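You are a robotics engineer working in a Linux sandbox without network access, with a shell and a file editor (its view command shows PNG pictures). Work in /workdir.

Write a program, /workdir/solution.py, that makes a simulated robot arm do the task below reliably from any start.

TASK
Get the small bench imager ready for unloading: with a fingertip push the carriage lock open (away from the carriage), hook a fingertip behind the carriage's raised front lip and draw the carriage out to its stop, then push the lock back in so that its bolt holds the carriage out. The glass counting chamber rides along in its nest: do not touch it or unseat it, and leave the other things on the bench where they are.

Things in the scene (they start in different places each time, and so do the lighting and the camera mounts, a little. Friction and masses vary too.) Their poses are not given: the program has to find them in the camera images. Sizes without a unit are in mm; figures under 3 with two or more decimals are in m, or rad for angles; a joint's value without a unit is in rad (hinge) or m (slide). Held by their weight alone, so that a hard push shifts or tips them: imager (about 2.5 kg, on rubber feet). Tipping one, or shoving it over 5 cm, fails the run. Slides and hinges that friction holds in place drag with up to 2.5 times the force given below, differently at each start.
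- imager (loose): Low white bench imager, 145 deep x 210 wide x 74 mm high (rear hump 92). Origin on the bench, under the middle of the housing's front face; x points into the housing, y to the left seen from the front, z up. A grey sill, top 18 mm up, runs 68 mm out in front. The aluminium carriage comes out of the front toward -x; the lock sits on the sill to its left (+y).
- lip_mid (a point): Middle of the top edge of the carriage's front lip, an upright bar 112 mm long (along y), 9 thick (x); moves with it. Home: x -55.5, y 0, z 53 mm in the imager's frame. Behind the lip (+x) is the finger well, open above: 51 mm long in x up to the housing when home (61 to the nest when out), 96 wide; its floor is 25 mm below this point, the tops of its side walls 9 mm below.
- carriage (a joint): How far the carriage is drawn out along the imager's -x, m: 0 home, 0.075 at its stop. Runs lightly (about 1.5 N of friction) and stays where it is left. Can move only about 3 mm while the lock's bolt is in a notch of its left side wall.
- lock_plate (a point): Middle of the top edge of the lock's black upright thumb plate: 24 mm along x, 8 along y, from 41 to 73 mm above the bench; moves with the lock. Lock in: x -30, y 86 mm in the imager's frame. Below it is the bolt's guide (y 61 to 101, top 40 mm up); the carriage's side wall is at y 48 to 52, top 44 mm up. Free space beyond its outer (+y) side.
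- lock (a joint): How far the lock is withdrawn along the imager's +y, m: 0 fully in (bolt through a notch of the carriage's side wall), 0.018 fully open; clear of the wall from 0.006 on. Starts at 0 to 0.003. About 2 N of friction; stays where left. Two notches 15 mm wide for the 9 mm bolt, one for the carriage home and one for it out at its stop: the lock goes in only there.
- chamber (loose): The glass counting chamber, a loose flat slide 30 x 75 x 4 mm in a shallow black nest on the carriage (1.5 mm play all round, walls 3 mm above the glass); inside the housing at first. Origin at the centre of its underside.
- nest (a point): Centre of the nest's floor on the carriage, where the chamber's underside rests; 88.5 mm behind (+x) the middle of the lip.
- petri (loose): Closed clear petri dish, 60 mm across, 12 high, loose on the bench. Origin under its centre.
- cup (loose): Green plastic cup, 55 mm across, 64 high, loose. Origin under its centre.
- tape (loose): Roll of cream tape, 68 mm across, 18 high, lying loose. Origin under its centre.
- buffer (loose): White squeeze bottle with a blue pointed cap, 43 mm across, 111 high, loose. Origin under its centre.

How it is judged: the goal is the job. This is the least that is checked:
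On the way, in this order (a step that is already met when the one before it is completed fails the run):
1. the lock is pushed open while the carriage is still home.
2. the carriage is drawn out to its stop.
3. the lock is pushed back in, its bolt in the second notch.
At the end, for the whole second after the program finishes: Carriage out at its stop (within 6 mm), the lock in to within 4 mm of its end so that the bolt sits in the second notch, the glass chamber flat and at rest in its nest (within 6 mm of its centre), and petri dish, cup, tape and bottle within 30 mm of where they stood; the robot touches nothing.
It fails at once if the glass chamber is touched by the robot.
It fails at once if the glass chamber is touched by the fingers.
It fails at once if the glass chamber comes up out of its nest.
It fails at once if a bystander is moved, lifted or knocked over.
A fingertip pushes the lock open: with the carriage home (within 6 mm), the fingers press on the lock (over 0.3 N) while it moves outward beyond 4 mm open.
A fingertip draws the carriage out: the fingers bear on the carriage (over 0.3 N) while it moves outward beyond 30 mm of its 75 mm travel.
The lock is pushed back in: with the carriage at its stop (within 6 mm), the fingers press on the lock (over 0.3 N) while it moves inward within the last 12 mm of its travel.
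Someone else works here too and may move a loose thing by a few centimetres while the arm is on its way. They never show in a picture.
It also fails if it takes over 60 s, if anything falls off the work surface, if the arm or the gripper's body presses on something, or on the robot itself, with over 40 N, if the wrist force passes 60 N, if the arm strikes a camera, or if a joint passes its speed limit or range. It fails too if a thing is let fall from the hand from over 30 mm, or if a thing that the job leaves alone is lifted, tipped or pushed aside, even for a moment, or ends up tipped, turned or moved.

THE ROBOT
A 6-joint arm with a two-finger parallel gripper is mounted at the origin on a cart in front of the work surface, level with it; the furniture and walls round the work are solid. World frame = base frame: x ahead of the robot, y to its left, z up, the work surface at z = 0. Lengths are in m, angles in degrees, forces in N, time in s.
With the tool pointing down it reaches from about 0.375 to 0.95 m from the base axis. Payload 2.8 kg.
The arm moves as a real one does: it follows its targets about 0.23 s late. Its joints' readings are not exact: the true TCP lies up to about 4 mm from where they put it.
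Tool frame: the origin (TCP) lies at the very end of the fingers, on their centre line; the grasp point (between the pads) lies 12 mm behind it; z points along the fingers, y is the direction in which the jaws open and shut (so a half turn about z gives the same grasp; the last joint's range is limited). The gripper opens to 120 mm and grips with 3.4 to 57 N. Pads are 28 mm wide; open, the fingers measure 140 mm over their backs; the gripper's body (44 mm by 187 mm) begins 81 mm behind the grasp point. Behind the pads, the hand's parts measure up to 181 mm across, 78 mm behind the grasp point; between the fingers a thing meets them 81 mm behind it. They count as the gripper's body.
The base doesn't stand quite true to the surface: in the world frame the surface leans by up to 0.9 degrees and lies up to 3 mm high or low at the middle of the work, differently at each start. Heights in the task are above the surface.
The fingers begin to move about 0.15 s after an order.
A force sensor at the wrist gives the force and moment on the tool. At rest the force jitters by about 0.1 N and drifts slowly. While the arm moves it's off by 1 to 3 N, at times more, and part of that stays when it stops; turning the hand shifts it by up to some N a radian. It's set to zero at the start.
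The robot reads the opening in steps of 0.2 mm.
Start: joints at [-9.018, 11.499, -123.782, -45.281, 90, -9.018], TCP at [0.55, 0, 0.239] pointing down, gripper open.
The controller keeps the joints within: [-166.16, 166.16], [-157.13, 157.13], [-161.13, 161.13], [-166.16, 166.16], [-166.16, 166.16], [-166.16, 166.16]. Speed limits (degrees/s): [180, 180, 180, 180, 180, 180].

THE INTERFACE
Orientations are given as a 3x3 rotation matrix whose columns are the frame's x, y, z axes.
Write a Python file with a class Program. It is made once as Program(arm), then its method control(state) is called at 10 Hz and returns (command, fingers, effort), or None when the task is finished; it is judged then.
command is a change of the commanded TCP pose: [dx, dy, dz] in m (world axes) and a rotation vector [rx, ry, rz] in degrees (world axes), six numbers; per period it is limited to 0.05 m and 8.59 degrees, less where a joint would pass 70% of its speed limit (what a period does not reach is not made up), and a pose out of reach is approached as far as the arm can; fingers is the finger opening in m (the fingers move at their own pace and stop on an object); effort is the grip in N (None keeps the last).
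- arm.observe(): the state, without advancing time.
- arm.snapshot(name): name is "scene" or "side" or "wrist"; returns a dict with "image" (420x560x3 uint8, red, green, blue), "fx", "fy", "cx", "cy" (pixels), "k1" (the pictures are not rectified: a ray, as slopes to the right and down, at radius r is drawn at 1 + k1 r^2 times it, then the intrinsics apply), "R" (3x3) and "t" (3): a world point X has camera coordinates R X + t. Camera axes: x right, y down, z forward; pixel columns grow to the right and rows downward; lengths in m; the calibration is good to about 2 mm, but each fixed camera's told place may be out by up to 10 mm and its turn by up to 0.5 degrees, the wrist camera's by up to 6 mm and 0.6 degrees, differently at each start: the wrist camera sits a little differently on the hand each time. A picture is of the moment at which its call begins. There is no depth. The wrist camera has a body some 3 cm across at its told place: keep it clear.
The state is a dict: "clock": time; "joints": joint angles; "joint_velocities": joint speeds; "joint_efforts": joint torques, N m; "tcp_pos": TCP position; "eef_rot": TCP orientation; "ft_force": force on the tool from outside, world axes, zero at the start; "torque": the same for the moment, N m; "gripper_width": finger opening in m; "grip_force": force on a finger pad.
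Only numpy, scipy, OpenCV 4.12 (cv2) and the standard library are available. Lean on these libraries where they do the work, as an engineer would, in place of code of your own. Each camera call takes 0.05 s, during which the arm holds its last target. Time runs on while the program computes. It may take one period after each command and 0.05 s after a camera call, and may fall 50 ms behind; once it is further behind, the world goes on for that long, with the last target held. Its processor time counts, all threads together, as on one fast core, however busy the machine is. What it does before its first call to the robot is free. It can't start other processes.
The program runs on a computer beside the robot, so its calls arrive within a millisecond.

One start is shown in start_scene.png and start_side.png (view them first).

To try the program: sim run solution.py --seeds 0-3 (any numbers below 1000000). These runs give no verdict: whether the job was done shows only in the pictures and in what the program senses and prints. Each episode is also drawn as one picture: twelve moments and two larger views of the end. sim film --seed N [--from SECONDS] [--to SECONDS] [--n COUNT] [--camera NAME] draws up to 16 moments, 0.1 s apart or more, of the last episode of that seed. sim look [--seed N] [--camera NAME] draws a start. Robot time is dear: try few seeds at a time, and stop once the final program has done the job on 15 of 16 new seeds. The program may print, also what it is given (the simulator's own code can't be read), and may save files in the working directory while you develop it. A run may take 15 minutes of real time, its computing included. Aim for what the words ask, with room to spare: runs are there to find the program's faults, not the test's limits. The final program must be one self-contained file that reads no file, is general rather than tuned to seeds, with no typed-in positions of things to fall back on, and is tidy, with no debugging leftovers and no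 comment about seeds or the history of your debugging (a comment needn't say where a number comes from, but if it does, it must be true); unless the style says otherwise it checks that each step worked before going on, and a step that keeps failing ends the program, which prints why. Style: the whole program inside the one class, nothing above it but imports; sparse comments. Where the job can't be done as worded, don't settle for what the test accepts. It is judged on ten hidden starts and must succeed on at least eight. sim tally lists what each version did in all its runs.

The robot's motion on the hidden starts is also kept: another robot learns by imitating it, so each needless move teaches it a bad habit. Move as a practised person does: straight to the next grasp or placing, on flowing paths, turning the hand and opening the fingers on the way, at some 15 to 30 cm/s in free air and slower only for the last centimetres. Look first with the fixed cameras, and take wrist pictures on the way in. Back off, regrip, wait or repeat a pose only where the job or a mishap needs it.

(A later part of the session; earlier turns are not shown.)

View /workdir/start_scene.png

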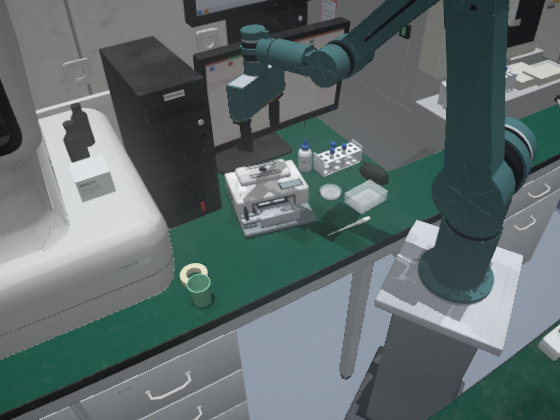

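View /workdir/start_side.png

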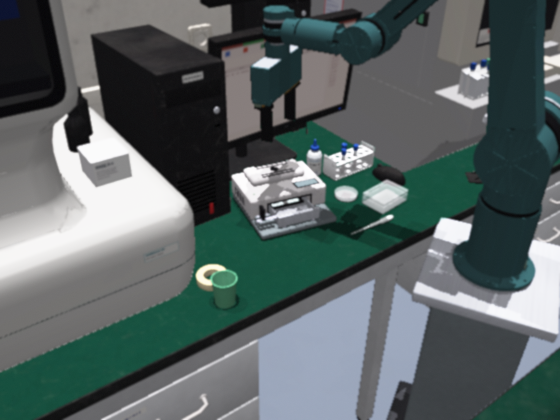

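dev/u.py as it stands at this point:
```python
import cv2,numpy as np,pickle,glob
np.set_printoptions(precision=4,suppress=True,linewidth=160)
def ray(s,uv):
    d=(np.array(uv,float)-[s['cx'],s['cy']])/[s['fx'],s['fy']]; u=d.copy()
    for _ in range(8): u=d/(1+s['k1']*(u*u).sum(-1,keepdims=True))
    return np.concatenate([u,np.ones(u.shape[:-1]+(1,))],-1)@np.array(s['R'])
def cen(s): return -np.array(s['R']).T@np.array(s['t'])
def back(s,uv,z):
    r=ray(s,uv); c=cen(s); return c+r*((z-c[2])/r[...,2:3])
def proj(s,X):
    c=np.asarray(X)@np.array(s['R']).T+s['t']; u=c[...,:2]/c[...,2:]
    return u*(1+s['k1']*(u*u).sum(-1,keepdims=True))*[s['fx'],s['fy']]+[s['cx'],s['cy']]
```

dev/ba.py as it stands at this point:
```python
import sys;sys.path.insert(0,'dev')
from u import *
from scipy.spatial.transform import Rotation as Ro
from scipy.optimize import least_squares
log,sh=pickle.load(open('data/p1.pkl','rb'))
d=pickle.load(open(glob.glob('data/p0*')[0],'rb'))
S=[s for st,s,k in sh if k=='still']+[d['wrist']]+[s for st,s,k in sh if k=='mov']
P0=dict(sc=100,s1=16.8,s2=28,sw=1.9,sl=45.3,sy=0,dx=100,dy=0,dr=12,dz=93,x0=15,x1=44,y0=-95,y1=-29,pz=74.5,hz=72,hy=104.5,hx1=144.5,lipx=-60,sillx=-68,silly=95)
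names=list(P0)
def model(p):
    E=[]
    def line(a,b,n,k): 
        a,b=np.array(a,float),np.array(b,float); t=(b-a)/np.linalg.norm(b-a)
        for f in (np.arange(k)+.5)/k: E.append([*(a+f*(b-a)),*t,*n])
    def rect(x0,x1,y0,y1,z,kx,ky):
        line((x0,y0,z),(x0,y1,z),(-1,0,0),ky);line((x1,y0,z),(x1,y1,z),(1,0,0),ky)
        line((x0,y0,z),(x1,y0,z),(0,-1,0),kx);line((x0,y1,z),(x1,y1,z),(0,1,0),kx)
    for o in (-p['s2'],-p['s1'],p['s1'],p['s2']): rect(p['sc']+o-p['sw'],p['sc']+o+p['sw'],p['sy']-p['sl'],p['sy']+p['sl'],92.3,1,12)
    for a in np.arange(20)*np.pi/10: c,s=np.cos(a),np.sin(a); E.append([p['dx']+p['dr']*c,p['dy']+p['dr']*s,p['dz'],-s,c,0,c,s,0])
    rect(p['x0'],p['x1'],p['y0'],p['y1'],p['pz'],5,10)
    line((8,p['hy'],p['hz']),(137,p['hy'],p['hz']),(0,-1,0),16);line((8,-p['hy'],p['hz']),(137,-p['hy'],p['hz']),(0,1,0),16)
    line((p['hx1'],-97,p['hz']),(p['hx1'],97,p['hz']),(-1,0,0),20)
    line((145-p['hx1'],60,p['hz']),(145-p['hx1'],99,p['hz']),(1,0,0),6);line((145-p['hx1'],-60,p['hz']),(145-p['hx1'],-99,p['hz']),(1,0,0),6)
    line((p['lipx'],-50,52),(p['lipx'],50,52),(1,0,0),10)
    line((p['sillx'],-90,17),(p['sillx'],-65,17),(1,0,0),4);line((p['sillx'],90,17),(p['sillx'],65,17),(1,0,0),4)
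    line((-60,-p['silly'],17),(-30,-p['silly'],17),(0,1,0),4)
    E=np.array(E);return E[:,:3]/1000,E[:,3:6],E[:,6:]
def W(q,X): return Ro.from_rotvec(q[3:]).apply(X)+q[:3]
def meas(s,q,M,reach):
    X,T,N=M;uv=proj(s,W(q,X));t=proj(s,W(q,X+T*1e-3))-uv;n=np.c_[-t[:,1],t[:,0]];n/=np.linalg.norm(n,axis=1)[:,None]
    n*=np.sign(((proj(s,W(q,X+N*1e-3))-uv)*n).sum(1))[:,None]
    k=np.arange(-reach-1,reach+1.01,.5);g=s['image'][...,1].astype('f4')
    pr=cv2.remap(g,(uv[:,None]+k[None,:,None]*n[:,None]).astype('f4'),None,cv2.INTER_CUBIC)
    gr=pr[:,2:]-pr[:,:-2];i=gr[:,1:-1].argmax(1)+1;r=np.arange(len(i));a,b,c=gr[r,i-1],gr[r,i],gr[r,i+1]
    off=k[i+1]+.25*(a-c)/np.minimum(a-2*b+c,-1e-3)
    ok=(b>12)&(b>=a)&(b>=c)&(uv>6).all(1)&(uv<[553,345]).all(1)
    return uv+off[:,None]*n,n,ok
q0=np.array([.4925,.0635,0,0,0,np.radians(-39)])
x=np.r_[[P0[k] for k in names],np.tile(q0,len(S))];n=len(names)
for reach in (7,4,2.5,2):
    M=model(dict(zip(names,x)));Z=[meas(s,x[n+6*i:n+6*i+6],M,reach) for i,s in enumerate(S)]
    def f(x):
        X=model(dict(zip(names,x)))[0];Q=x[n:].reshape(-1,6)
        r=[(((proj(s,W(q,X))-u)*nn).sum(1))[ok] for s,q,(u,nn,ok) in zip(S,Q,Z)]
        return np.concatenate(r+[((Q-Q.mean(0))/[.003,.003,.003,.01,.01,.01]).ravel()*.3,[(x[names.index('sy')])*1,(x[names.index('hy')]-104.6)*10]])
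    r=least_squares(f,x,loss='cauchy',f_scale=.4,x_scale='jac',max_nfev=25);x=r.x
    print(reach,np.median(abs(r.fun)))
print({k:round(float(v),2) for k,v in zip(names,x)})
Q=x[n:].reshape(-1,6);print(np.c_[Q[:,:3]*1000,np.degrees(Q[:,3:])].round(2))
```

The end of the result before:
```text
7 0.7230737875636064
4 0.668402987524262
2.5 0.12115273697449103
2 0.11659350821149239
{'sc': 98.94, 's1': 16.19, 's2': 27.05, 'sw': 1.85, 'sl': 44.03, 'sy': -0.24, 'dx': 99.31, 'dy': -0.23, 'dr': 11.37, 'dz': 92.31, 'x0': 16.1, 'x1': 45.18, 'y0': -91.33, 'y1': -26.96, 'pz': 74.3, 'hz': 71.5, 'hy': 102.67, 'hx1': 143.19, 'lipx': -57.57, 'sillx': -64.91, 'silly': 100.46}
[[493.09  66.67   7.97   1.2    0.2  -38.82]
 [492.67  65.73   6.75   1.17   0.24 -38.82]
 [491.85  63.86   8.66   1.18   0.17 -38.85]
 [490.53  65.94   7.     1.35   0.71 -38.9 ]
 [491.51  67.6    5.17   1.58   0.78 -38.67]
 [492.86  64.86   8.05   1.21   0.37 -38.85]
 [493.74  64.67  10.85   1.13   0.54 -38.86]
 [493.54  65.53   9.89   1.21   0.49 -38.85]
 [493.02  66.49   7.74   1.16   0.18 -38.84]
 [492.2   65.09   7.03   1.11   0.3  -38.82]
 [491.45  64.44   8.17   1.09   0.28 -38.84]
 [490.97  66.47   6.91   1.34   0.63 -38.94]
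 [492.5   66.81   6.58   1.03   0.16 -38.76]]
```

```bash
cd /workdir; python3 - <<'E'
s=open('dev/ba.py').read()
s=s.replace("def model(p):\n","def model(p):\n    p=dict(p,hy=HY,sy=0)\n").replace("names=list(P0)","names=list(P0);HY=float(sys.argv[1])").replace("max_nfev=25","max_nfev=60").replace("x_scale='jac'","x_scale=np.r_[np.ones(n),np.tile([.001]*3+[.005]*3,len(S))]")
s=s.replace("(x[names.index('hy')]-104.6)*10","0")
open('dev/ba.py','w').write(s)
E
python3 dev/ba.py 104.7
```

```text
7 0.12486816898216124
4 0.12259777220835558
2.5 0.12002539609947387
2 0.1185140723619074
{'sc': 99.48, 's1': 16.49, 's2': 27.55, 'sw': 1.88, 'sl': 44.87, 'sy': 0.0, 'dx': 99.88, 'dy': -0.03, 'dr': 11.58, 'dz': 92.32, 'x0': 15.07, 'x1': 44.7, 'y0': -92.97, 'y1': -27.31, 'pz': 74.13, 'hz': 71.03, 'hy': 1350039.91, 'hx1': 144.54, 'lipx': -59.74, 'sillx': -66.99, 'silly': 101.65}
[[492.51  65.28   3.44   1.31   0.09 -38.83]
 [492.14  64.3    3.48   1.26   0.11 -38.84]
 [492.76  64.33   5.15   1.29   0.11 -38.85]
 [491.51  64.69   3.7    1.52   0.88 -38.92]
 [491.32  64.87   1.7    1.86   0.77 -38.68]
 [492.45  64.69   4.16   1.3    0.22 -38.86]
 [492.28  64.56   5.33   1.21   0.42 -38.85]
 [492.28  65.05   4.51   1.31   0.36 -38.87]
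 [492.42  65.07   3.46   1.25   0.09 -38.85]
 [492.06  64.08   3.79   1.19   0.18 -38.83]
 [492.43  64.43   4.72   1.24   0.25 -38.85]
 [491.55  64.78   3.57   1.52   0.83 -38.95]
 [492.19  64.76   2.88   1.17   0.03 -38.74]]
```

```bash
cd /workdir; cat > dev/fing.py <<'E'
import sys;sys.path.insert(0,'dev')
from u import *
log,sh=pickle.load(open('data/p1.pkl','rb'))
S=[(st,s) for st,s,k in sh if k=='still']
print('tower',back(S[4][1],np.array([[473,73],[195,123]])/1.5,0.003),back(S[0][1],np.array([[365,80],[120,130]])/1.5,0.003))
for st,s in (S[5],S[3],S[1]):
    t=dict(s);t['R']=s['R']@st['eef_rot'];t['t']=s['R']@st['tcp_pos']+s['t']-t['R']@np.array([.0002,-.0009,.0017])
    g=s['image'][...,1].astype(float);c=cen(t)
    def onplane(uv):
        n=np.array([77,0,-2.7]);r=ray(t,uv);return (c+r*((np.array([.012,0,0])-c)@n/(r@n)))*1000
    def peak(p):
        d=np.gradient(p);i=d[1:-1].argmax()+1;a,b,cc=d[i-1:i+2];return i+.5*(a-cc)/(a-2*b+cc)
    for v in range(252,352,12):
        e=int(332+(v-248)*.5)
        l=308-peak(g[v,308:290:-1]);r=e-7+peak(g[v,e-7:e+8]);print(v,onplane([l,v]).round(1),onplane([r,v]).round(1))
    for u in (302,305,326,329): print('tip',onplane([u,254-peak(g[254:240:-1,u])]).round(1))
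    for u in (255,275,295,395,420,445): print('bar',onplane([u,359-peak(g[359:345:-1,u])]).round(1))
    for v in (358,363): print('end',onplane([256-peak(g[v,256:238:-1]),v]).round(1),onplane([450+peak(g[v,450:470]),v]).round(1))
E
python3 dev/fing.py
```

```text
tower [[0.6468 0.073  0.003 ]
 [0.7293 0.2243 0.003 ]] [[0.6498 0.0821 0.003 ]
 [0.7289 0.2296 0.003 ]]
252 [11.8 -9.9 -5.9] [11.8  9.6 -5.9]
264 [ 11.3 -10.8 -19. ] [ 11.3  10.5 -18.9]
276 [ 10.9 -11.6 -30.2] [ 10.9  11.1 -30.2]
288 [ 10.6 -12.3 -40.1] [ 10.6  11.7 -40.1]
300 [ 10.3 -12.6 -48.8] [ 10.3  12.2 -48.8]
312 [ 10.  -12.8 -56.4] [ 10.   12.7 -56.4]
324 [  9.8 -12.9 -63.3] [  9.8  13.1 -63.3]
336 [  9.6 -13.  -69.5] [  9.6  13.4 -69.5]
348 [  9.4 -13.1 -75. ] [  9.4  13.7 -75. ]
tip [12.  -7.1  0.1]
tip [12.  -5.4  0.1]
tip [12.   6.3  0.4]
tip [12.   8.   0.4]
bar [  9.3 -28.2 -77.1]
bar [  9.3 -21.7 -77. ]
bar [  9.3 -15.2 -76.9]
bar [  9.3  17.4 -76.5]
bar [  9.3  25.6 -76.4]
bar [  9.3  33.8 -76.3]
end [  9.2 -30.5 -79.3] [  9.2  36.4 -79.3]
end [  9.2 -30.4 -81.3] [  9.2  36.5 -81.3]
252 [ 11.8 -10.1  -5.9] [11.8  9.7 -5.9]
264 [ 11.3 -10.9 -19. ] [ 11.3  10.5 -18.9]
276 [ 10.9 -11.6 -30.2] [ 10.9  11.2 -30.2]
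288 [ 10.6 -12.4 -40.1] [ 10.6  11.7 -40.1]
300 [ 10.3 -12.6 -48.8] [ 10.3  12.1 -48.8]
312 [ 10.  -12.8 -56.4] [ 10.   12.6 -56.4]
324 [  9.8 -12.9 -63.3] [  9.8  13.  -63.3]
336 [  9.6 -13.  -69.5] [  9.6  13.4 -69.5]
348 [  9.4 -13.  -75. ] [  9.4  13.7 -75. ]
tip [12.  -7.1  0.3]
tip [12.  -5.4  0.3]
tip [12.   6.4  0.7]
tip [12.   8.   0.6]
bar [  9.3 -28.2 -77.2]
bar [  9.3 -21.7 -77.2]
bar [  9.3 -15.3 -77.2]
bar [  9.3  17.3 -76.7]
bar [  9.3  25.5 -76.7]
bar [  9.3  33.8 -76.3]
end [  9.2 -30.5 -79.3] [  9.2  36.4 -79.3]
end [  9.2 -30.3 -81.3] [  9.2  36.4 -81.3]
252 [ 11.8 -10.   -5.9] [11.8  9.6 -5.9]
264 [ 11.3 -10.9 -18.9] [ 11.3  10.5 -18.9]
276 [ 10.9 -11.6 -30.2] [ 10.9  11.2 -30.2]
288 [ 10.6 -12.4 -40.1] [ 10.6  11.8 -40.1]
300 [ 10.3 -12.6 -48.8] [ 10.3  12.3 -48.8]
312 [ 10.  -12.7 -56.4] [ 10.   12.7 -56.4]
324 [  9.8 -12.9 -63.3] [  9.8  13.1 -63.3]
336 [  9.6 -13.  -69.5] [  9.6  13.5 -69.5]
348 [  9.4 -13.1 -75. ] [  9.4  13.8 -75. ]
tip [12.  -7.1  0.2]
tip [12.  -5.4  0.2]
tip [12.   6.5  1.4]
tip [12.1  8.3  2.5]
bar [  9.3 -28.2 -77.1]
bar [  9.3 -21.7 -77. ]
bar [  9.3 -15.2 -76.8]
bar [  9.3  17.4 -76.6]
bar [  9.3  25.6 -76.4]
bar [  9.3  33.8 -76.3]
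end [  9.2 -30.5 -79.3] [  9.2  36.4 -79.3]
end [  9.2 -30.4 -81.3] [  9.2  36.5 -81.3]
```

```bash
cd /workdir; cat > solution.py <<'E'
import cv2
import numpy as np
from scipy.interpolate import PchipInterpolator
from scipy.spatial.transform import Rotation


class Program:
    """Opens the imager's lock, draws its carriage out and locks it there, with shut fingers.

    Lengths are in mm. Paths are laid out in the imager's frame, which the wrist camera tracks.
    """

    START = (550.0, 0.0, 239.0)
    DOWN = Rotation.from_euler("x", 180, degrees=True)
    PERIOD = 0.1
    ACCELERATION = 900.0
    TRIES = 3

    FINGER_HALF_X, FINGER_HALF_Y = 13.0, 10.0
    PLATE_X, PLATE_INNER, PLATE_OUTER, LOCK_TRAVEL = -30.0, 82.0, 90.0, 18.0
    LIP_BACK, CARRIAGE_TRAVEL = -51.0, 75.0
    LOCK_Z, WELL_Z, CLEAR_Z = 58.0, 41.0, 105.0
    # At the lock the hand leans back, keeping its camera away from what stands behind the imager.
    LEAN = 10.0

    CREEP = 12.0
    STOP_FORCE, JAM_FORCE, BUMP_FORCE = 3.0, 11.0, 7.0
    STOP_TOLERANCE = 4.0

    class Failure(Exception):
        pass

    def __init__(self, arm):
        cv2.setNumThreads(1)
        self.imager_edges = self.make_imager_edges()
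        self.finger_edges = self.make_finger_edges()
        self.arm = arm
        self.state = None
        self.target, self.attitude = np.array(self.START), self.DOWN
        self.speed = 0.0
        self.origin = self.frame = None
        self.tip_offset = None
        self.drawn = 0.0
        self.job = self.run()

    def control(self, state):
        self.state = state
        try:
            return next(self.job, None)
        except self.Failure as failure:
            print(f"Stopped: {failure}")
            return None

    # The job

    def run(self):
        yield from self.find_imager()
        yield from self.attempt(self.open_lock, "the lock did not open")
        yield from self.attempt(self.draw_carriage, "the carriage did not reach its stop")
        yield from self.attempt(self.close_lock, "the lock did not go back in")
        yield from self.withdraw(110.0)
        yield from self.hold(2)
        print("Done: the carriage is out and locked.")

    def attempt(self, step, complaint):
        for earlier in range(self.TRIES):
            fault = yield from step(earlier > 0)
            if not fault:
                return
            print(f"{complaint}: {fault}")
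            yield from self.withdraw(130.0)
            yield from self.hold(2)
        raise self.Failure(f"{complaint} in {self.TRIES} tries")

    def open_lock(self, again):
        touch = self.PLATE_INNER - self.FINGER_HALF_Y
        entry = (self.PLATE_X, touch - 10, self.LOCK_Z, self.LEAN)
        if not (yield from self.enter(entry)):
            return "the way in was blocked"
        return self.judge((yield from self.push(1, touch + self.LOCK_TRAVEL, 45.0)))

    def draw_carriage(self, again):
        touch = self.LIP_BACK + self.FINGER_HALF_X
        x = touch + 11 - self.drawn
        over_wall = [(self.PLATE_X + 1, 55, self.LOCK_Z + 3, 0.6 * self.LEAN, 170),
                     (x, 16, self.LOCK_Z - 1, 0.1 * self.LEAN, 130)]
        if not (yield from self.enter((x, 0, self.WELL_Z, 0), None if again else over_wall)):
            return "the way into the finger well was blocked"
        short = yield from self.push(0, touch - self.CARRIAGE_TRAVEL, 110.0)
        if short is None:
            yield from self.withdraw(110.0)
            raise self.Failure("no stop was felt, so the carriage and the glass could be anywhere")
        self.drawn = np.clip(self.CARRIAGE_TRAVEL - short, 0, self.CARRIAGE_TRAVEL)
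        return self.judge(short)

    def close_lock(self, again):
        if again:
            yield from self.attempt(lambda _: self.draw_carriage(True), "the carriage did not reach its stop")
        shut = self.PLATE_OUTER + self.FINGER_HALF_Y
        y = shut + self.LOCK_TRAVEL + 11
        x = self.here()[0]
        over_plate = [(x + 9, 6, 62, 0, 180), (x + 42, 62, 90, 0.5 * self.LEAN, 250),
                      (self.PLATE_X - 6, y - 7, 90, self.LEAN, 150), (self.PLATE_X - 2, y, 76, self.LEAN, 110)]
        if not (yield from self.enter((self.PLATE_X - 2, y, self.LOCK_Z, self.LEAN), over_plate)):
            return "the way in was blocked"
        return self.judge((yield from self.push(1, shut, 45.0)))

    def judge(self, short):
        if short is None:
            return "no stop was felt"
        if abs(short) > self.STOP_TOLERANCE:
            return f"it stopped {short:.1f} mm before the expected place"
        return None

    # Motion

    def here(self):
        """Commanded fingertip x, y, z, lean and yaw in the imager's frame."""
        tip = self.to_imager(self.target, self.attitude)
        yaw, pitch, _ = (self.frame.inv() * self.attitude * self.DOWN.inv()).as_euler("ZYX", degrees=True)
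        return np.array([*tip, -pitch, yaw])

    def to_imager(self, tcp, attitude):
        if self.tip_offset is not None:
            tcp = tcp + attitude.apply(self.tip_offset)
        return self.frame.inv().apply(tcp - self.origin)

    def fingertip(self):
        return self.to_imager(1000 * self.state["tcp_pos"], Rotation.from_matrix(self.state["eef_rot"]))

    def force(self):
        return self.frame.inv().apply(self.state["ft_force"])

    def command(self, pose):
        attitude = self.frame * Rotation.from_euler("ZY", [pose[4], -pose[3]], degrees=True) * self.DOWN
        target = self.origin + self.frame.apply(pose[:3])
        if self.tip_offset is not None:
            target -= attitude.apply(self.tip_offset)
        move = target - self.target
        turn = (attitude * self.attitude.inv()).as_rotvec(degrees=True)
        move *= 45.0 / max(np.linalg.norm(move), 45.0)
        turn *= 8.0 / max(np.linalg.norm(turn), 8.0)
        self.target = self.target + move
        self.attitude = Rotation.from_rotvec(turn, degrees=True) * self.attitude
        return [*move / 1000, *turn], 0.0, 25.0

    def hold(self, periods):
        self.speed = 0.0
        for _ in range(periods):
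            yield [0.0] * 6, 0.0, 25.0

    def enter(self, goal, via=None):
        """Brings the fingertip to goal, by the via points or else from above; replans if the imager moves."""
        x, y, _, lean = goal
        for _ in range(6):
            if via is None:
                now = self.here()
                via = [(x, y, self.CLEAR_Z - 15, lean, 120)]
                if np.hypot(now[0] - x, now[1] - y) > 12 or now[2] > self.CLEAR_Z + 20:
                    via.insert(0, (x + 0.1 * (now[0] - x), y + 0.1 * (now[1] - y), self.CLEAR_Z + 15, lean, 200))
                    if now[2] < self.CLEAR_Z:
                        via.insert(0, (*now[:2], self.CLEAR_Z, now[3], 150))
            outcome = yield from self.glide(via + [(*goal, 50)], watch=True)
            if outcome != "moved":
                return outcome == "arrived"
            via = None
        raise self.Failure("the imager does not stay put")

    def withdraw(self, height):
        x, y, z, lean, _ = self.here()
        yield from self.glide([(x, y, max(z + 5, height) - 20, lean, 170), (x, y, max(z + 5, height), lean, 50)])

    def glide(self, waypoints, watch=False):
        """Follows a smooth curve through (x, y, z, lean, speed) waypoints, squaring the hand on the first leg."""
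        knots = np.array([[*self.here(), 280.0]] + [[*w[:4], 0.0, w[4]] for w in waypoints])
        legs = np.maximum(np.linalg.norm(np.diff(knots[:, :3], axis=0), axis=1), 3 * abs(np.diff(knots[:, 4])))
        lengths = np.r_[0, np.cumsum(legs + 0.1)]
        curve = PchipInterpolator(lengths, knots)
        rest = self.force()
        along = 0.0
        while along < lengths[-1]:
            period = self.PERIOD
            if watch:
                if self.force()[2] - rest[2] > self.BUMP_FORCE:
                    return "bumped"
                shift = self.track()
                if shift is None:
                    yield from self.recover()
                if shift is None or shift > 6:
                    return "moved"
                period += 0.05
            ahead = min(along + 0.5 * self.speed * period, lengths[-1])
            self.speed = min(curve(ahead)[5], self.speed + self.ACCELERATION * self.PERIOD)
            along = min(along + self.speed * period, lengths[-1])
            yield self.command(curve(along))
        return "arrived"

    def push(self, axis, stop, speed):
        """Pushes along an axis of the imager until a stop is felt, then lets go.

        Returns how far short of the expected stop it was felt, or None if none was.
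        """
        pose = self.here()
        sign = np.sign(stop - pose[axis])
        rest = self.force()[axis]
        drags, short = [], None
        self.speed = min(self.speed, speed)
        while sign * (stop - self.fingertip()[axis]) > -self.STOP_TOLERANCE - 2:
            left = sign * (stop - self.fingertip()[axis])
            load = sign * (rest - self.force()[axis])
            limit = self.JAM_FORCE
            if left > self.STOP_TOLERANCE:
                drags.append(load)
            elif drags:
                limit = min(max(np.median(drags[-3:]), 2.0) + self.STOP_FORCE, limit)
            if load > limit:
                short = left
                break
            braking = 5.0 * (sign * (stop - pose[axis]) - 1)
            self.speed = min(speed, max(braking, self.CREEP), self.speed + 0.5 * self.ACCELERATION * self.PERIOD)
            pose[axis] += sign * self.speed * self.PERIOD
            yield self.command(pose)
        pose[axis] = self.fingertip()[axis] - 5 * sign
        self.speed = 50.0
        yield self.command(pose)
        return short

    # Vision

    def find_imager(self):
        for _ in range(self.TRIES):
            shots = [self.arm.snapshot(name) for name in ("scene", "side", "wrist")]
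            yield from self.hold(1)
            guess = self.search(shots, np.array([620.0, 0.0, 0.0]), (280, 400), np.arange(-90, 91, 6), 4.0, 16.0)
            found = self.refind(shots[-1], *guess, 36, 9)
            if found:
                self.origin, self.frame = found
                return
        raise self.Failure("the imager was not found")

    def recover(self):
        print("lost sight of the imager: looking again")
        yield from self.withdraw(170.0)
        yield from self.hold(3)
        yield from self.find_imager()

    def track(self):
        """Updates the imager's pose from a wrist picture. Returns how far it moved, or None if it is lost."""
        state = self.arm.observe()
        shot = self.arm.snapshot("wrist")
        if self.tip_offset is None and state["gripper_width"] < 0.001:
            tcp, attitude = 1000 * state["tcp_pos"], Rotation.from_matrix(state["eef_rot"])
            tip, _, support = self.fit(shot, self.finger_edges, tcp, attitude, [4, 4, 4, 0.01, 0.01, 0.01],
                                       (22, 8, 3, 2), 400)
            if support > 0.6:
                self.tip_offset = attitude.inv().apply(tip - tcp)
        found = self.refine(shot, self.origin, self.frame) or self.refind(shot, self.origin, self.frame, 70, 18)
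        if not found:
            return None
        corners = np.array([[-50.0, 100, 50], [-50, -50, 50]])
        shift = found[0] + found[1].apply(corners) - self.origin - self.frame.apply(corners)
        self.origin, self.frame = found
        return np.linalg.norm(shift[:, :2], axis=1).max()

    def refind(self, shot, origin, frame, span, turn):
        yaws = frame.as_euler("ZYX", degrees=True)[0] + np.arange(-turn, turn + 1, 3)
        return self.refine(shot, *self.search([shot], origin, (span, span), yaws, 2.0, 0.0))

    def refine(self, shot, origin, frame):
        origin, frame, support = self.fit(shot, self.imager_edges, origin, frame, [20, 20, 2, 0.005, 0.005, 0.2],
                                          (6, 4, 2, 2), 340)
        return (origin, frame) if support > 0.6 else None

    def search(self, shots, centre, span, yaws, cell, slack):
        """Best match of the imager's edges over a grid of places and yaws, the pictures voting together."""
        points, _, normals = self.imager_edges
        middle = np.array([75.0, 0, 0])
        centre = centre + Rotation.from_euler("z", np.mean(yaws), degrees=True).apply(middle)
        half = int(130 / cell) + 1
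        xs, ys = (c + cell * np.arange(-int(s / cell) - half, int(s / cell) + half + 1) for c, s in zip(centre, span))
        levels = (73.0, 92.0)
        fields = []
        for shot in shots:
            image = np.log(shot["image"][..., 1].astype(np.float32) + 25)
            channels = []
            for z in levels:
                grid = np.stack(np.broadcast_arrays(xs[:, None], ys[None, :], centre[2] + z), -1)
                plan = cv2.remap(image, self.project(shot, grid).astype(np.float32), None, cv2.INTER_LINEAR,
                                 borderMode=cv2.BORDER_REPLICATE)
                gx, gy = cv2.Sobel(plan, -1, 0, 1), cv2.Sobel(plan, -1, 1, 0)
                norm = cv2.magnitude(gx, gy) + 1.0
                channels += [gx / norm, gy / norm]
            fields.append(cv2.merge(channels))
        channel = 2 * (points[:, 2] > np.mean(levels))
        spread = np.ones((2 * int(slack / cell) + 1,) * 2, np.uint8)
        best = (-np.inf,)
        for yaw in yaws:
            frame = Rotation.from_euler("z", yaw, degrees=True)
            i, j = np.rint(frame.apply(points - middle)[:, :2] / cell).astype(int).T + half
            template = np.zeros((2 * half + 1, 2 * half + 1, 4), np.float32)
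            for k in (0, 1):
                np.add.at(template, (i, j, channel + k), frame.apply(normals)[:, k])
            votes = [cv2.matchTemplate(field, template, cv2.TM_CCORR) for field in fields]
            score = votes[-1] + sum(cv2.dilate(vote, spread) for vote in votes[:-1])
            _, peak, _, (j, i) = cv2.minMaxLoc(score)
            if peak > best[0]:
                best = peak, np.array([xs[i + half], ys[j + half], centre[2]]) - frame.apply(middle), frame
        return best[1:]

    def fit(self, shot, edges, origin, frame, sigma, reaches, last_row):
        """Fits a rigid edge model to a picture. Returns its pose and the share of edges that agree."""
        points, tangents, normals = edges
        image = shot["image"][..., 1].astype(np.float32)
        prior, total = np.diag(1 / np.square(sigma)), np.zeros(6)
        for reach in reaches:
            arms = frame.apply(points)
            world = origin + arms
            pixels = self.project(shot, world)
            slopes = np.stack([self.project(shot, world + step) - pixels for step in np.eye(3)], -1)
            across = np.einsum("nij,nj->ni", slopes, frame.apply(tangents))[:, ::-1] * [1, -1]
            across /= np.linalg.norm(across, axis=1, keepdims=True)
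            across *= np.sign(np.einsum("ni,nij,nj->n", across, slopes, frame.apply(normals)))[:, None]
            offsets, found = self.find_edges(image, pixels, across, reach)
            visible = (pixels > 4).all(1) & (pixels < [image.shape[1] - 5, last_row]).all(1)
            found &= visible
            gradient = np.einsum("ni,nij->nj", across, slopes)
            jacobian = np.c_[gradient, np.cross(arms, gradient)]
            step = np.zeros(6)
            for scale in reach * np.array([1, 0.5, 0.25, 0.25]):
                weights = found / (1 + ((offsets - jacobian @ step) / scale) ** 2) ** 2
                weighted = jacobian.T * weights
                step = np.linalg.solve(weighted @ jacobian + prior, weighted @ offsets - prior @ total)
            total += step
            origin, frame = origin + step[:3], Rotation.from_rotvec(step[3:]) * frame
        agree = found & (abs(offsets - jacobian @ step) < 1.0)
        sideways = abs(normals[:, 1]) > 0.7
        support = min((agree & group).sum() / max((visible & group).sum(), 10) for group in (sideways, ~sideways))
        return origin, frame, support

    @staticmethod
    def find_edges(image, pixels, across, reach):
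        """Offset of the strongest dark-to-bright step along each normal, and whether there is one."""
        steps = np.arange(-reach - 1, reach + 1.1, 0.5)
        samples = (pixels[:, None] + steps[:, None] * across[:, None]).astype(np.float32)
        profile = cv2.remap(image, samples, None, cv2.INTER_CUBIC, borderMode=cv2.BORDER_REPLICATE)
        rise = profile[:, 2:] - profile[:, :-2]
        rows = np.arange(len(pixels))
        peak = (rise / (np.maximum(profile[:, 1:-1], 0) + 10))[:, 2:-2].argmax(1) + 2
        for _ in range(2):
            peak = np.clip(peak + (rise[rows, peak + 1] > rise[rows, peak]), 1, rise.shape[1] - 2)
        before, top, after = (rise[rows, peak + k] for k in (-1, 0, 1))
        nudge = 0.25 * (before - after) / np.minimum(before - 2 * top + after, -1e-3)
        return steps[peak + 1] + np.clip(nudge, -0.5, 0.5), top > 5

    @staticmethod
    def project(shot, points):
        local = points @ np.asarray(shot["R"]).T + 1000 * np.asarray(shot["t"])
        ray = np.clip(local[..., :2] / np.maximum(local[..., 2:], 1.0), -1.2, 1.2)
        ray = ray * (1 + shot["k1"] * (ray[..., :1] ** 2 + ray[..., 1:] ** 2))
        return ray * [shot["fx"], shot["fy"]] + [shot["cx"], shot["cy"]]

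    # Edge models: points, tangents, and normals that point to the brighter side

    @staticmethod
    def sample_lines(lines):
        rows = []
        for start, end, normal, count in lines:
            start, run = np.array(start, float), np.subtract(end, start)
            rows += [(start + run * (k + 0.5) / count, run / np.linalg.norm(run), normal) for k in range(count)]
        return tuple(np.array(column, float) for column in zip(*rows))

    def make_imager_edges(self):
        """Vent slots, round badge, display frame and housing outline, as measured in wrist pictures."""
        lines = []
        slots = [(x - 1.9, x + 1.9, -45, 45, 92.3, 1, 10) for x in (72.1, 83.1, 116.1, 127.1)]
        for x0, x1, y0, y1, z, short, long in slots + [(15, 44.8, -93, -27.2, 74.2, 6, 10)]:
            lines += [((x, y0, z), (x, y1, z), (n, 0, 0), long) for x, n in ((x0, -1), (x1, 1))]
            lines += [((x0, y, z), (x1, y, z), (0, n, 0), short) for y, n in ((y0, -1), (y1, 1))]
        for angle in np.arange(20) * np.pi / 10:
            out, on = np.array([np.cos(angle), np.sin(angle), 0]), np.array([-np.sin(angle), np.cos(angle), 0])
            rim = [99.8, 0, 92.3] + 11.6 * out
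            lines.append((rim - on, rim + on, out, 1))
        lines.append(((144.6, -97, 71), (144.6, 97, 71), (-1, 0, 0), 22))
        for side in (-1, 1):
            lines.append(((6, 104.7 * side, 71), (138, 104.7 * side, 71), (0, -side, 0), 20))
            lines.append(((0.4, 62 * side, 71), (0.4, 99 * side, 71), (1, 0, 0), 6))
        return self.sample_lines(lines)

    def make_finger_edges(self):
        """Outline of the shut fingers and their crossbar in the tool frame, as measured in wrist pictures."""
        lines = []
        for side in (-1, 1):
            lines += [((12, 5.5 * side, 0.2), (12, 8 * side, 0.2), (1, 0, 0), 5),
                      ((11.8, 9.8 * side, -5), (10.3, 12.4 * side, -49), (0, side, 0), 14),
                      ((16.3, 15 * side, -85.1), (16.3, 27 * side, -85.1), (1, 0, 0), 6),
                      ((16.3, 30.4 * side, -87), (16.3, 30.4 * side, -89), (0, side, 0), 3)]
        return self.sample_lines(lines)
E
cat > dev/off1.py <<'E'
import sys,time;sys.path[:0]=['dev','.']
from u import *
from solution import *
p=Program(None)
d=pickle.load(open(glob.glob('data/p0*')[0],'rb'))
def show(o,f): return np.r_[o,f.as_euler('ZYX',degrees=True)].round(2)
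for ks in (['scene'],['side'],['scene','side'],['scene','side','wrist']):
    t=time.process_time();g=p.search([d[k] for k in ks],np.array([620.,0,0]),(280,400),np.arange(-90,91,6),4.,16.);print(ks,show(*g),time.process_time()-t)
t=time.process_time();r=p.refind(d['wrist'],*g,36,9);print(show(*r),time.process_time()-t)
log,sh=pickle.load(open('data/p1.pkl','rb'))
for st,s,k in sh:
    if k=='side':continue
    t=time.process_time();o,f,su=p.fit(s,p.imager_edges,*r,[20,20,2,.005,.005,.2],(6,4,2,2),340);t=time.process_time()-t;r=(o,f)
    A=Rotation.from_matrix(st['eef_rot']);tip,f2,s2=p.fit(s,p.finger_edges,st['tcp_pos']*1000,A,[4,4,4,.01,.01,.01],(22,8,3,2),400)
    t2=time.process_time();q=p.refind(s,o+[30,-25,0],Rotation.from_euler('z',8,degrees=True)*f,70,18);t2=time.process_time()-t2
    print(show(o,f),round(su,2),'%.3f'%t,A.inv().apply(tip-st['tcp_pos']*1000).round(1),round(s2,2),q and show(*q),'%.3f'%t2)
for i in [3,6,9]+list(range(10,22)):
    s=dict(d['wrist']);s['image']=cv2.imread(f'pics/look_{i}.png')[...,::-1]
    g=p.search([s],np.array([620.,0,0]),(280,400),np.arange(-90,91,6),4.,16.);r=p.refind(s,*g,36,9)
    if not r: print(i,'fail',show(*g));continue
    su=p.fit(s,p.imager_edges,*r,[20,20,2,.005,.005,.2],(6,4,2,2),340)[2]
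    cl=[534-np.array([.88,-.475,0])@(r[0]+r[1].apply(c)) for c in ([52,149,220],[22,149,230],[-10,223,150])]
    print(i,show(*g)[:4],show(*r),round(su,2),np.round(cl),'r',np.hypot(*(r[0]+r[1].apply([-115,0,0]))[:2]).round())
E
python3 dev/off1.py
```

```text
['scene'] [487.26  58.18   0.   -42.     0.     0.  ] 0.20908116999999993
['side'] [482.32  80.08   0.   -36.     0.     0.  ] 0.20416546000000002
['scene', 'side'] [491.26  78.18   0.   -42.     0.     0.  ] 0.4405334900000002
['scene', 'side', 'wrist'] [490.32  60.08   0.   -36.     0.     0.  ] 0.64205522
[492.54  63.21   3.7  -38.87  -0.01   0.14] 0.04035461000000007
[492.32  64.03   3.35 -38.85   0.18   0.35] 0.93 0.003 [-1.9  4.9  0.6] 0.06 [492.26  63.93   3.24 -38.85   0.16   0.21] 0.083
[492.47  64.8    2.77 -38.84   0.29   0.79] 0.99 0.003 [-0.4  0.6 -0.9] 0.85 [492.59  64.35   2.22 -38.93   0.06   0.41] 0.083
[492.38  64.85   3.11 -38.81   0.37   1.  ] 0.99 0.002 [-0.4  0.6 -1. ] 0.88 [492.48  64.25   2.44 -38.9    0.08   0.49] 0.080
[492.23  64.03   3.22 -38.81   0.28   1.05] 0.99 0.003 [-0.4  0.6 -0.8] 0.91 [492.03  62.99   3.1  -38.75  -0.07   0.22] 0.075
[492.22  63.92   3.56 -38.82   0.33   1.06] 0.99 0.003 [-0.6  0.7 -0.6] 0.85 [492.3   63.49   3.11 -38.86   0.12   0.55] 0.073
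[492.91  64.31   4.86 -38.86   0.36   1.22] 0.98 0.002 [-0.5  0.7 -0.8] 0.85 [492.89  63.59   5.06 -38.8    0.04   0.51] 0.075
[492.73  64.36   4.35 -38.84   0.39   1.29] 0.98 0.002 [-0.4  0.6 -0.8] 0.85 [492.77  63.81   4.57 -38.87   0.06   0.18] 0.078
[492.37  63.98   3.44 -38.78   0.4    1.26] 0.95 0.002 [-0.4  0.6 -0.8] 0.91 [492.57  63.28   2.91 -39.06   0.01   0.02] 0.078
[492.4   64.15   3.17 -39.     0.44   1.19] 0.97 0.002 [-0.4  0.6 -0.9] 0.85 [492.45  63.31   2.11 -39.17   0.06   0.06] 0.077
[491.77  63.88   0.89 -38.66   0.52   1.16] 0.98 0.003 [-0.4  0.6 -0.9] 0.85 [491.53  62.17  -0.08 -38.92   0.05   0.1 ] 0.080
[492.06  64.94   2.92 -38.7    0.5    1.17] 0.96 0.003 [-0.4  0.6 -0.8] 0.85 [491.96  63.59   2.2  -38.89   0.03   0.11] 0.086
[492.45  64.66   3.99 -38.85   0.54   1.16] 1.0 0.003 [-0.6  0.7 -0.7] 0.85 [492.51  64.21   3.58 -38.87   0.31   0.69] 0.086
3 [490.32  60.08   0.   -36.  ] [492.62  63.28   3.81 -38.87   0.02   0.16] 0.99 [ 52.  82. 100.] r 425.0
6 [494.48  38.51   0.   -24.  ] [493.11  39.6   -2.37 -26.36   0.28  -0.01] 1.0 [ 71. 101. 136.] r 400.0
9 [510.32  40.08   0.   -36.  ] [509.51  40.07  -4.21 -37.14   0.12   0.25] 1.0 [30. 60. 80.] r 432.0
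10 [498.32  44.08   0.   -36.  ] [501.44  46.5    2.51 -37.58  -0.19   0.31] 0.99 [41. 70. 90.] r 427.0
11 [518.05  25.5    0.   -30.  ] [517.    25.8   -2.2  -31.57   0.21   0.01] 0.98 [30. 60. 88.] r 428.0
12 [502.48  94.51   0.   -24.  ] [506.78 100.28  -0.45 -26.54  -0.13   0.32] 1.0 [ 89. 119. 153.] r 431.0
13 [502.05  21.5    0.   -30.  ] [502.12  20.28   7.86 -30.25  -0.03   0.  ] 0.99 [ 45.  75. 104.] r 410.0
14 [490.05  13.5    0.   -30.  ] [492.72  17.93   1.59 -32.03  -0.02   0.21] 1.0 [ 48.  78. 105.] r 403.0
15 [506.32  20.08   0.   -36.  ] [503.34  17.16  -1.54 -34.25   0.14  -0.13] 1.0 [32. 61. 86.] r 416.0
16 [502.48 106.51   0.   -24.  ] [503.12 105.67  -0.43 -23.78  -0.    -0.11] 0.97 [102. 131. 169.] r 426.0
17 [522.32  36.08   0.   -36.  ] [521.4   37.27   0.14 -36.62   0.08   0.2 ] 1.0 [20. 50. 71.] r 442.0
18 [494.48  10.51   0.   -24.  ] [494.83  12.23  -2.82 -26.66  -0.14   0.11] 0.99 [ 57.  87. 121.] r 397.0
19 [530.05  25.5    0.   -30.  ] [532.61  26.64   5.3  -31.94  -0.32   0.13] 0.99 [18. 48. 75.] r 444.0
20 [498.05  13.5    0.   -30.  ] [498.47  14.86   1.66 -31.99  -0.05   0.06] 1.0 [41. 71. 98.] r 408.0
21 [494.48  18.51   0.   -24.  ] [493.63  15.96  -0.96 -24.42  -0.21   0.2 ] 1.0 [ 66.  96. 133.] r 394.0
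```

```bash
cd /workdir; python3 - <<'E'
s=open('solution.py').read()
s=s.replace("from scipy.interpolate","from scipy import fft\nfrom scipy.interpolate").replace("LEAN = 10.0","LEAN = 15.0")
s=s.replace("fields.append(cv2.merge(channels))\n","fields.append(channels)\n        size = [fft.next_fast_len(len(axis), True) for axis in (xs, ys)]\n        spectra = fft.rfft2(np.array(fields), size)\n")
s=s.replace("np.zeros((2 * half + 1, 2 * half + 1, 4), np.float32)","np.zeros((4, 2 * half + 1, 2 * half + 1), np.float32)").replace("(i, j, channel + k)","(channel + k, i, j)")
s=s.replace("            votes = [cv2.matchTemplate(field, template, cv2.TM_CCORR) for field in fields]\n","            votes = fft.irfft2((spectra * fft.rfft2(template, size).conj()).sum(1), size)[:, :len(xs) - 2 * half, :len(ys) - 2 * half]\n")
open('solution.py','w').write(s)
E
python3 dev/off1.py | head -9
python3 - <<'E'
import sys;sys.path.insert(0,'dev')
from u import *
from scipy.optimize import least_squares
log,sh=pickle.load(open('data/p1.pkl','rb'))
L=[st for st,p in log if abs(st['joints'][4]-90)<.3]
q=np.radians([s['joints'] for s in L]);P=np.array([s['tcp_pos'] for s in L])
def fk(p,q2,q3):
    r=p[0]*np.sin(q2)+p[1]*np.sin(q2-q3)+p[2]; z=p[0]*np.cos(q2)+p[1]*np.cos(q2-q3)+p[3]
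    return np.hypot(r,p[4]),z
r=least_squares(lambda p:np.r_[fk(p,q[:,1],q[:,2])[0]-np.hypot(P[:,0],P[:,1]),fk(p,q[:,1],q[:,2])[1]-P[:,2]],[.5,.5,.1,0,.08]);print(r.x,abs(r.fun).max())
for R in (.42,.40,.38,.36,.34):
    print(R,np.degrees(least_squares(lambda a:np.array(fk(r.x,*a))-[R,.041],[.5,-2.6]).x))
E
```

```text
['scene'] [487.26  58.18   0.   -42.     0.     0.  ] 0.039372339999999895
['side'] [482.32  80.08   0.   -36.     0.     0.  ] 0.037130569999999974
['scene', 'side'] [491.26  78.18   0.   -42.     0.     0.  ] 0.07592456000000003
['scene', 'side', 'wrist'] [490.32  60.08   0.   -36.     0.     0.  ] 0.09483459999999999
[492.54  63.21   3.7  -38.87  -0.01   0.14] 0.01059641999999994
[492.32  64.03   3.35 -38.85   0.18   0.35] 0.93 0.003 [-1.9  4.9  0.6] 0.06 [492.26  63.93   3.24 -38.85   0.16   0.21] 0.020
[492.47  64.8    2.77 -38.84   0.29   0.79] 0.99 0.002 [-0.4  0.6 -0.9] 0.85 [492.59  64.35   2.22 -38.93   0.06   0.41] 0.019
[492.38  64.85   3.11 -38.81   0.37   1.  ] 0.99 0.002 [-0.4  0.6 -1. ] 0.88 [492.48  64.25   2.44 -38.9    0.08   0.49] 0.018
[492.23  64.03   3.22 -38.81   0.28   1.05] 0.99 0.002 [-0.4  0.6 -0.8] 0.91 [492.03  62.99   3.1  -38.75  -0.07   0.22] 0.018
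[0.3537 0.3623 0.0971 0.1488 0.3508] 0.0017505099183207085
0.42 [  49.9327 -152.2557]
0.4 [  56.7803 -156.876 ]
0.38 [  70.9384 -161.0122]
0.36 [ 102.7778 -162.5455]
0.34 [ 140.3857 -156.6579]
```

```bash
cd /workdir; python3 - <<'E'
import sys;sys.path.insert(0,'dev')
from u import *
from scipy.optimize import least_squares
log,sh=pickle.load(open('data/p1.pkl','rb'))
L=[st for st,p in log if abs(st['joints'][4]-90)<.3]
q=np.radians([s['joints'] for s in L]);P=np.array([s['tcp_pos'] for s in L]);tilt=q[:,1]-q[:,2]+q[:,3]-np.pi/2
def fk(p,q2,q3,t=0):
    r=p[0]*np.sin(q2)+p[1]*np.sin(q2-q3)+p[2]-p[4]*t; z=p[0]*np.cos(q2)+p[1]*np.cos(q2-q3)+p[3]-p[2]*t
    return np.hypot(r,.0862),z
r=least_squares(lambda p:np.r_[fk(p,q[:,1],q[:,2],tilt)[0]-np.hypot(P[:,0],P[:,1]),fk(p,q[:,1],q[:,2],tilt)[1]-P[:,2]],[.5,.5,.1,0,.3]);print(r.x,abs(r.fun).max())
for R in (.42,.40,.38,.36,.34,.32):
    print(R,np.degrees(least_squares(lambda a:np.array(fk(r.x,*a))-[R,.041],[.5,-2.6]).x))
E
cat > dev/wrap.py <<'E'

import pickle as _pk, time as _tm
_Base=Program
class _Arm:
    def __init__(s,arm,shots): s.a=arm; s.shots=shots
    def observe(s): return s.a.observe()
    def snapshot(s,n):
        st=s.a.observe(); r=s.a.snapshot(n); s.shots.append((st,r,n)); return r
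class Program(_Base):
    def __init__(s,arm):
        s.shots=[]; s.log=[]; s.ph='find'; _Base.__init__(s,_Arm(arm,s.shots))
    def control(s,st):
        r=_Base.control(s,st)
        if s.frame is not None:
            s.log.append(dict(st=st,ph=s.ph,cmd=s.here(),tip=s.fingertip(),f=s.force(),o=s.origin.copy(),e=s.frame.as_euler('ZYX',degrees=True),r=r))
        if r is None:
            n='/workdir/data/r_%d.pkl'%(_tm.time()*1000)
            s.shots.append((st,s.arm.a.snapshot('wrist'),'end'))
            _pk.dump((s.log,s.shots),open(n,'wb'))
            print('t %.1f'%st['clock'],'tipoff',None if s.tip_offset is None else s.tip_offset.round(1),'o0',s.log[0]['o'].round(),s.log[0]['e'].round(1),'o1',s.origin.round(),s.log[-1]['e'].round(1))
        return r
    def push(s,*a):
        s.ph='push'; r=yield from _Base.push(s,*a); s.ph='move'; print('push short',r if r is None else round(r,1)); return r
    def track(s):
        r=_Base.track(s)
        if r is None or r>4: print('track',r,'at %.2f'%s.state['clock'],s.fingertip().round())
        return r
E
cat > dev/run.sh <<'E'
cd /workdir; cat solution.py dev/wrap.py $2 > dev/t.py; sim run dev/t.py --seeds $1
E
cat > dev/show.py <<'E'
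import sys;sys.path.insert(0,'dev')
from u import *
np.set_printoptions(precision=1,suppress=True,linewidth=200,formatter={'float':lambda x:'%6.1f'%x})
log,sh=pickle.load(open(sorted(glob.glob('data/r_*'))[int(sys.argv[1])],'rb'))
for l in log: print('%5.2f'%l['st']['clock'],l['ph'],l['cmd'][:4],l['tip'],l['f'],l['o'],l['e'][:1])
E
bash dev/run.sh 0; python3 dev/show.py -1
```

```text
[0.4176 0.3693 0.2001 0.0918 0.2425] 5.422511970543109e-05
0.42 [  41.5231 -148.7545]
0.4 [  42.742  -151.8332]
0.38 [  44.58   -154.8965]
0.36 [  47.2623 -157.9473]
0.34 [  51.136  -160.9879]
0.32 [  56.7569 -164.0201]
seed 0: stopped at 5.50 s: the program stopped with an error, or used up its computing time (5.5 s)
  peaks (forces smoothed over 0.04 s; joint_speed as a share of its limit): {'wrist_N': 15.59, 'joint_speed': 0.44}
  printed:
    /workdir/dev/t.py:324: RuntimeWarning: invalid value encountered in divide
      across /= np.linalg.norm(across, axis=1, keepdims=True)
    Traceback (most recent call last):
      File "/workdir/dev/t.py", line 413, in control
        r=_Base.control(s,st)
      File "/workdir/dev/t.py", line 50, in control
        return next(self.job, None)
      File "/workdir/dev/t.py", line 61, in run
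        yield from self.attempt(self.close_lock, "the lock did not go back in")
      File "/workdir/dev/t.py", line 68, in attempt
        fault = yield from step(earlier > 0)
                ^^^^^^^^^^^^^^^^^^^^^^^^^^^^
      File "/workdir/dev/t.py", line 105, in close_lock
        if not (yield from self.enter((self.PLATE_X - 2, y, self.LOCK_Z, self.LEAN), over_plate)):
                ^^^^^^^^^^^^^^^^^^^^^^^^^^^^^^^^^^^^^^^^^^^^^^^^^^^^^^^^^^^^^^^^^^^^^^^^^^^^^^^^
      File "/workdir/dev/t.py", line 164, in enter
        outcome = yield from self.glide(via + [(*goal, 50)], watch=True)
                  ^^^^^^^^^^^^^^^^^^^^^^^^^^^^^^^^^^^^^^^^^^^^^^^^^^^^^^
      File "/workdir/dev/t.py", line 187, in glide
        shift = self.track()
      File "/workdir/dev/t.py", line 425, in track
        r=_Base.track(s)
      File "/workdir/dev/t.py", line 258, in track
        found = self.refine(shot, self.origin, self.frame) or self.refind(shot, self.origin, self.frame, 70, 18)
                ~~~~~~~~~~~^^^^^^^^^^^^^^^^^^^^^^^^^^^^^^^
      File "/workdir/dev/t.py", line 271, in refine
        origin, frame, support = self.fit(shot, self.imager_edges, origin, frame, [20, 20, 2, 0.005, 0.005, 0.2],
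                                 ~~~~~~~~^^^^^^^^^^^^^^^^^^^^^^^^^^^^^^^^^^^^^^^^^^^^^^^^^^^^^^^^^^^^^^^^^^^^^^^^
      File "/workdir/dev/t.py", line 337, in fit
        origin, frame = origin + step[:3], Rotation.from_rotvec(step[3:]) * frame
                                           ~~~~~~~~~~~~~~~~~~~~~~~~~~~~~~~^~~~~~~
      File "scipy/spatial/transform/_rotation.pyx", line 2692, in scipy.spatial.transform._rotation.Rotation.__mul__
      File "scipy/spatial/transform/_rotation.pyx", line 870, in scipy.spatial.transform._rotation.Rotation.__init__
    ValueError: Found zero norm quaternions in `quat`.
    push short -0.4
    push short 2.5
seed 0 drawn, picture: /workdir/pics/film_3_0.png
1 run
Traceback (most recent call last):
  File "/workdir/dev/show.py", line 4, in <module>
    log,sh=pickle.load(open(sorted(glob.glob('data/r_*'))[int(sys.argv[1])],'rb'))
                            ~~~~~~~~~~~~~~~~~~~~~~~~~~~~~^^^^^^^^^^^^^^^^^^
IndexError: list index out of range
```

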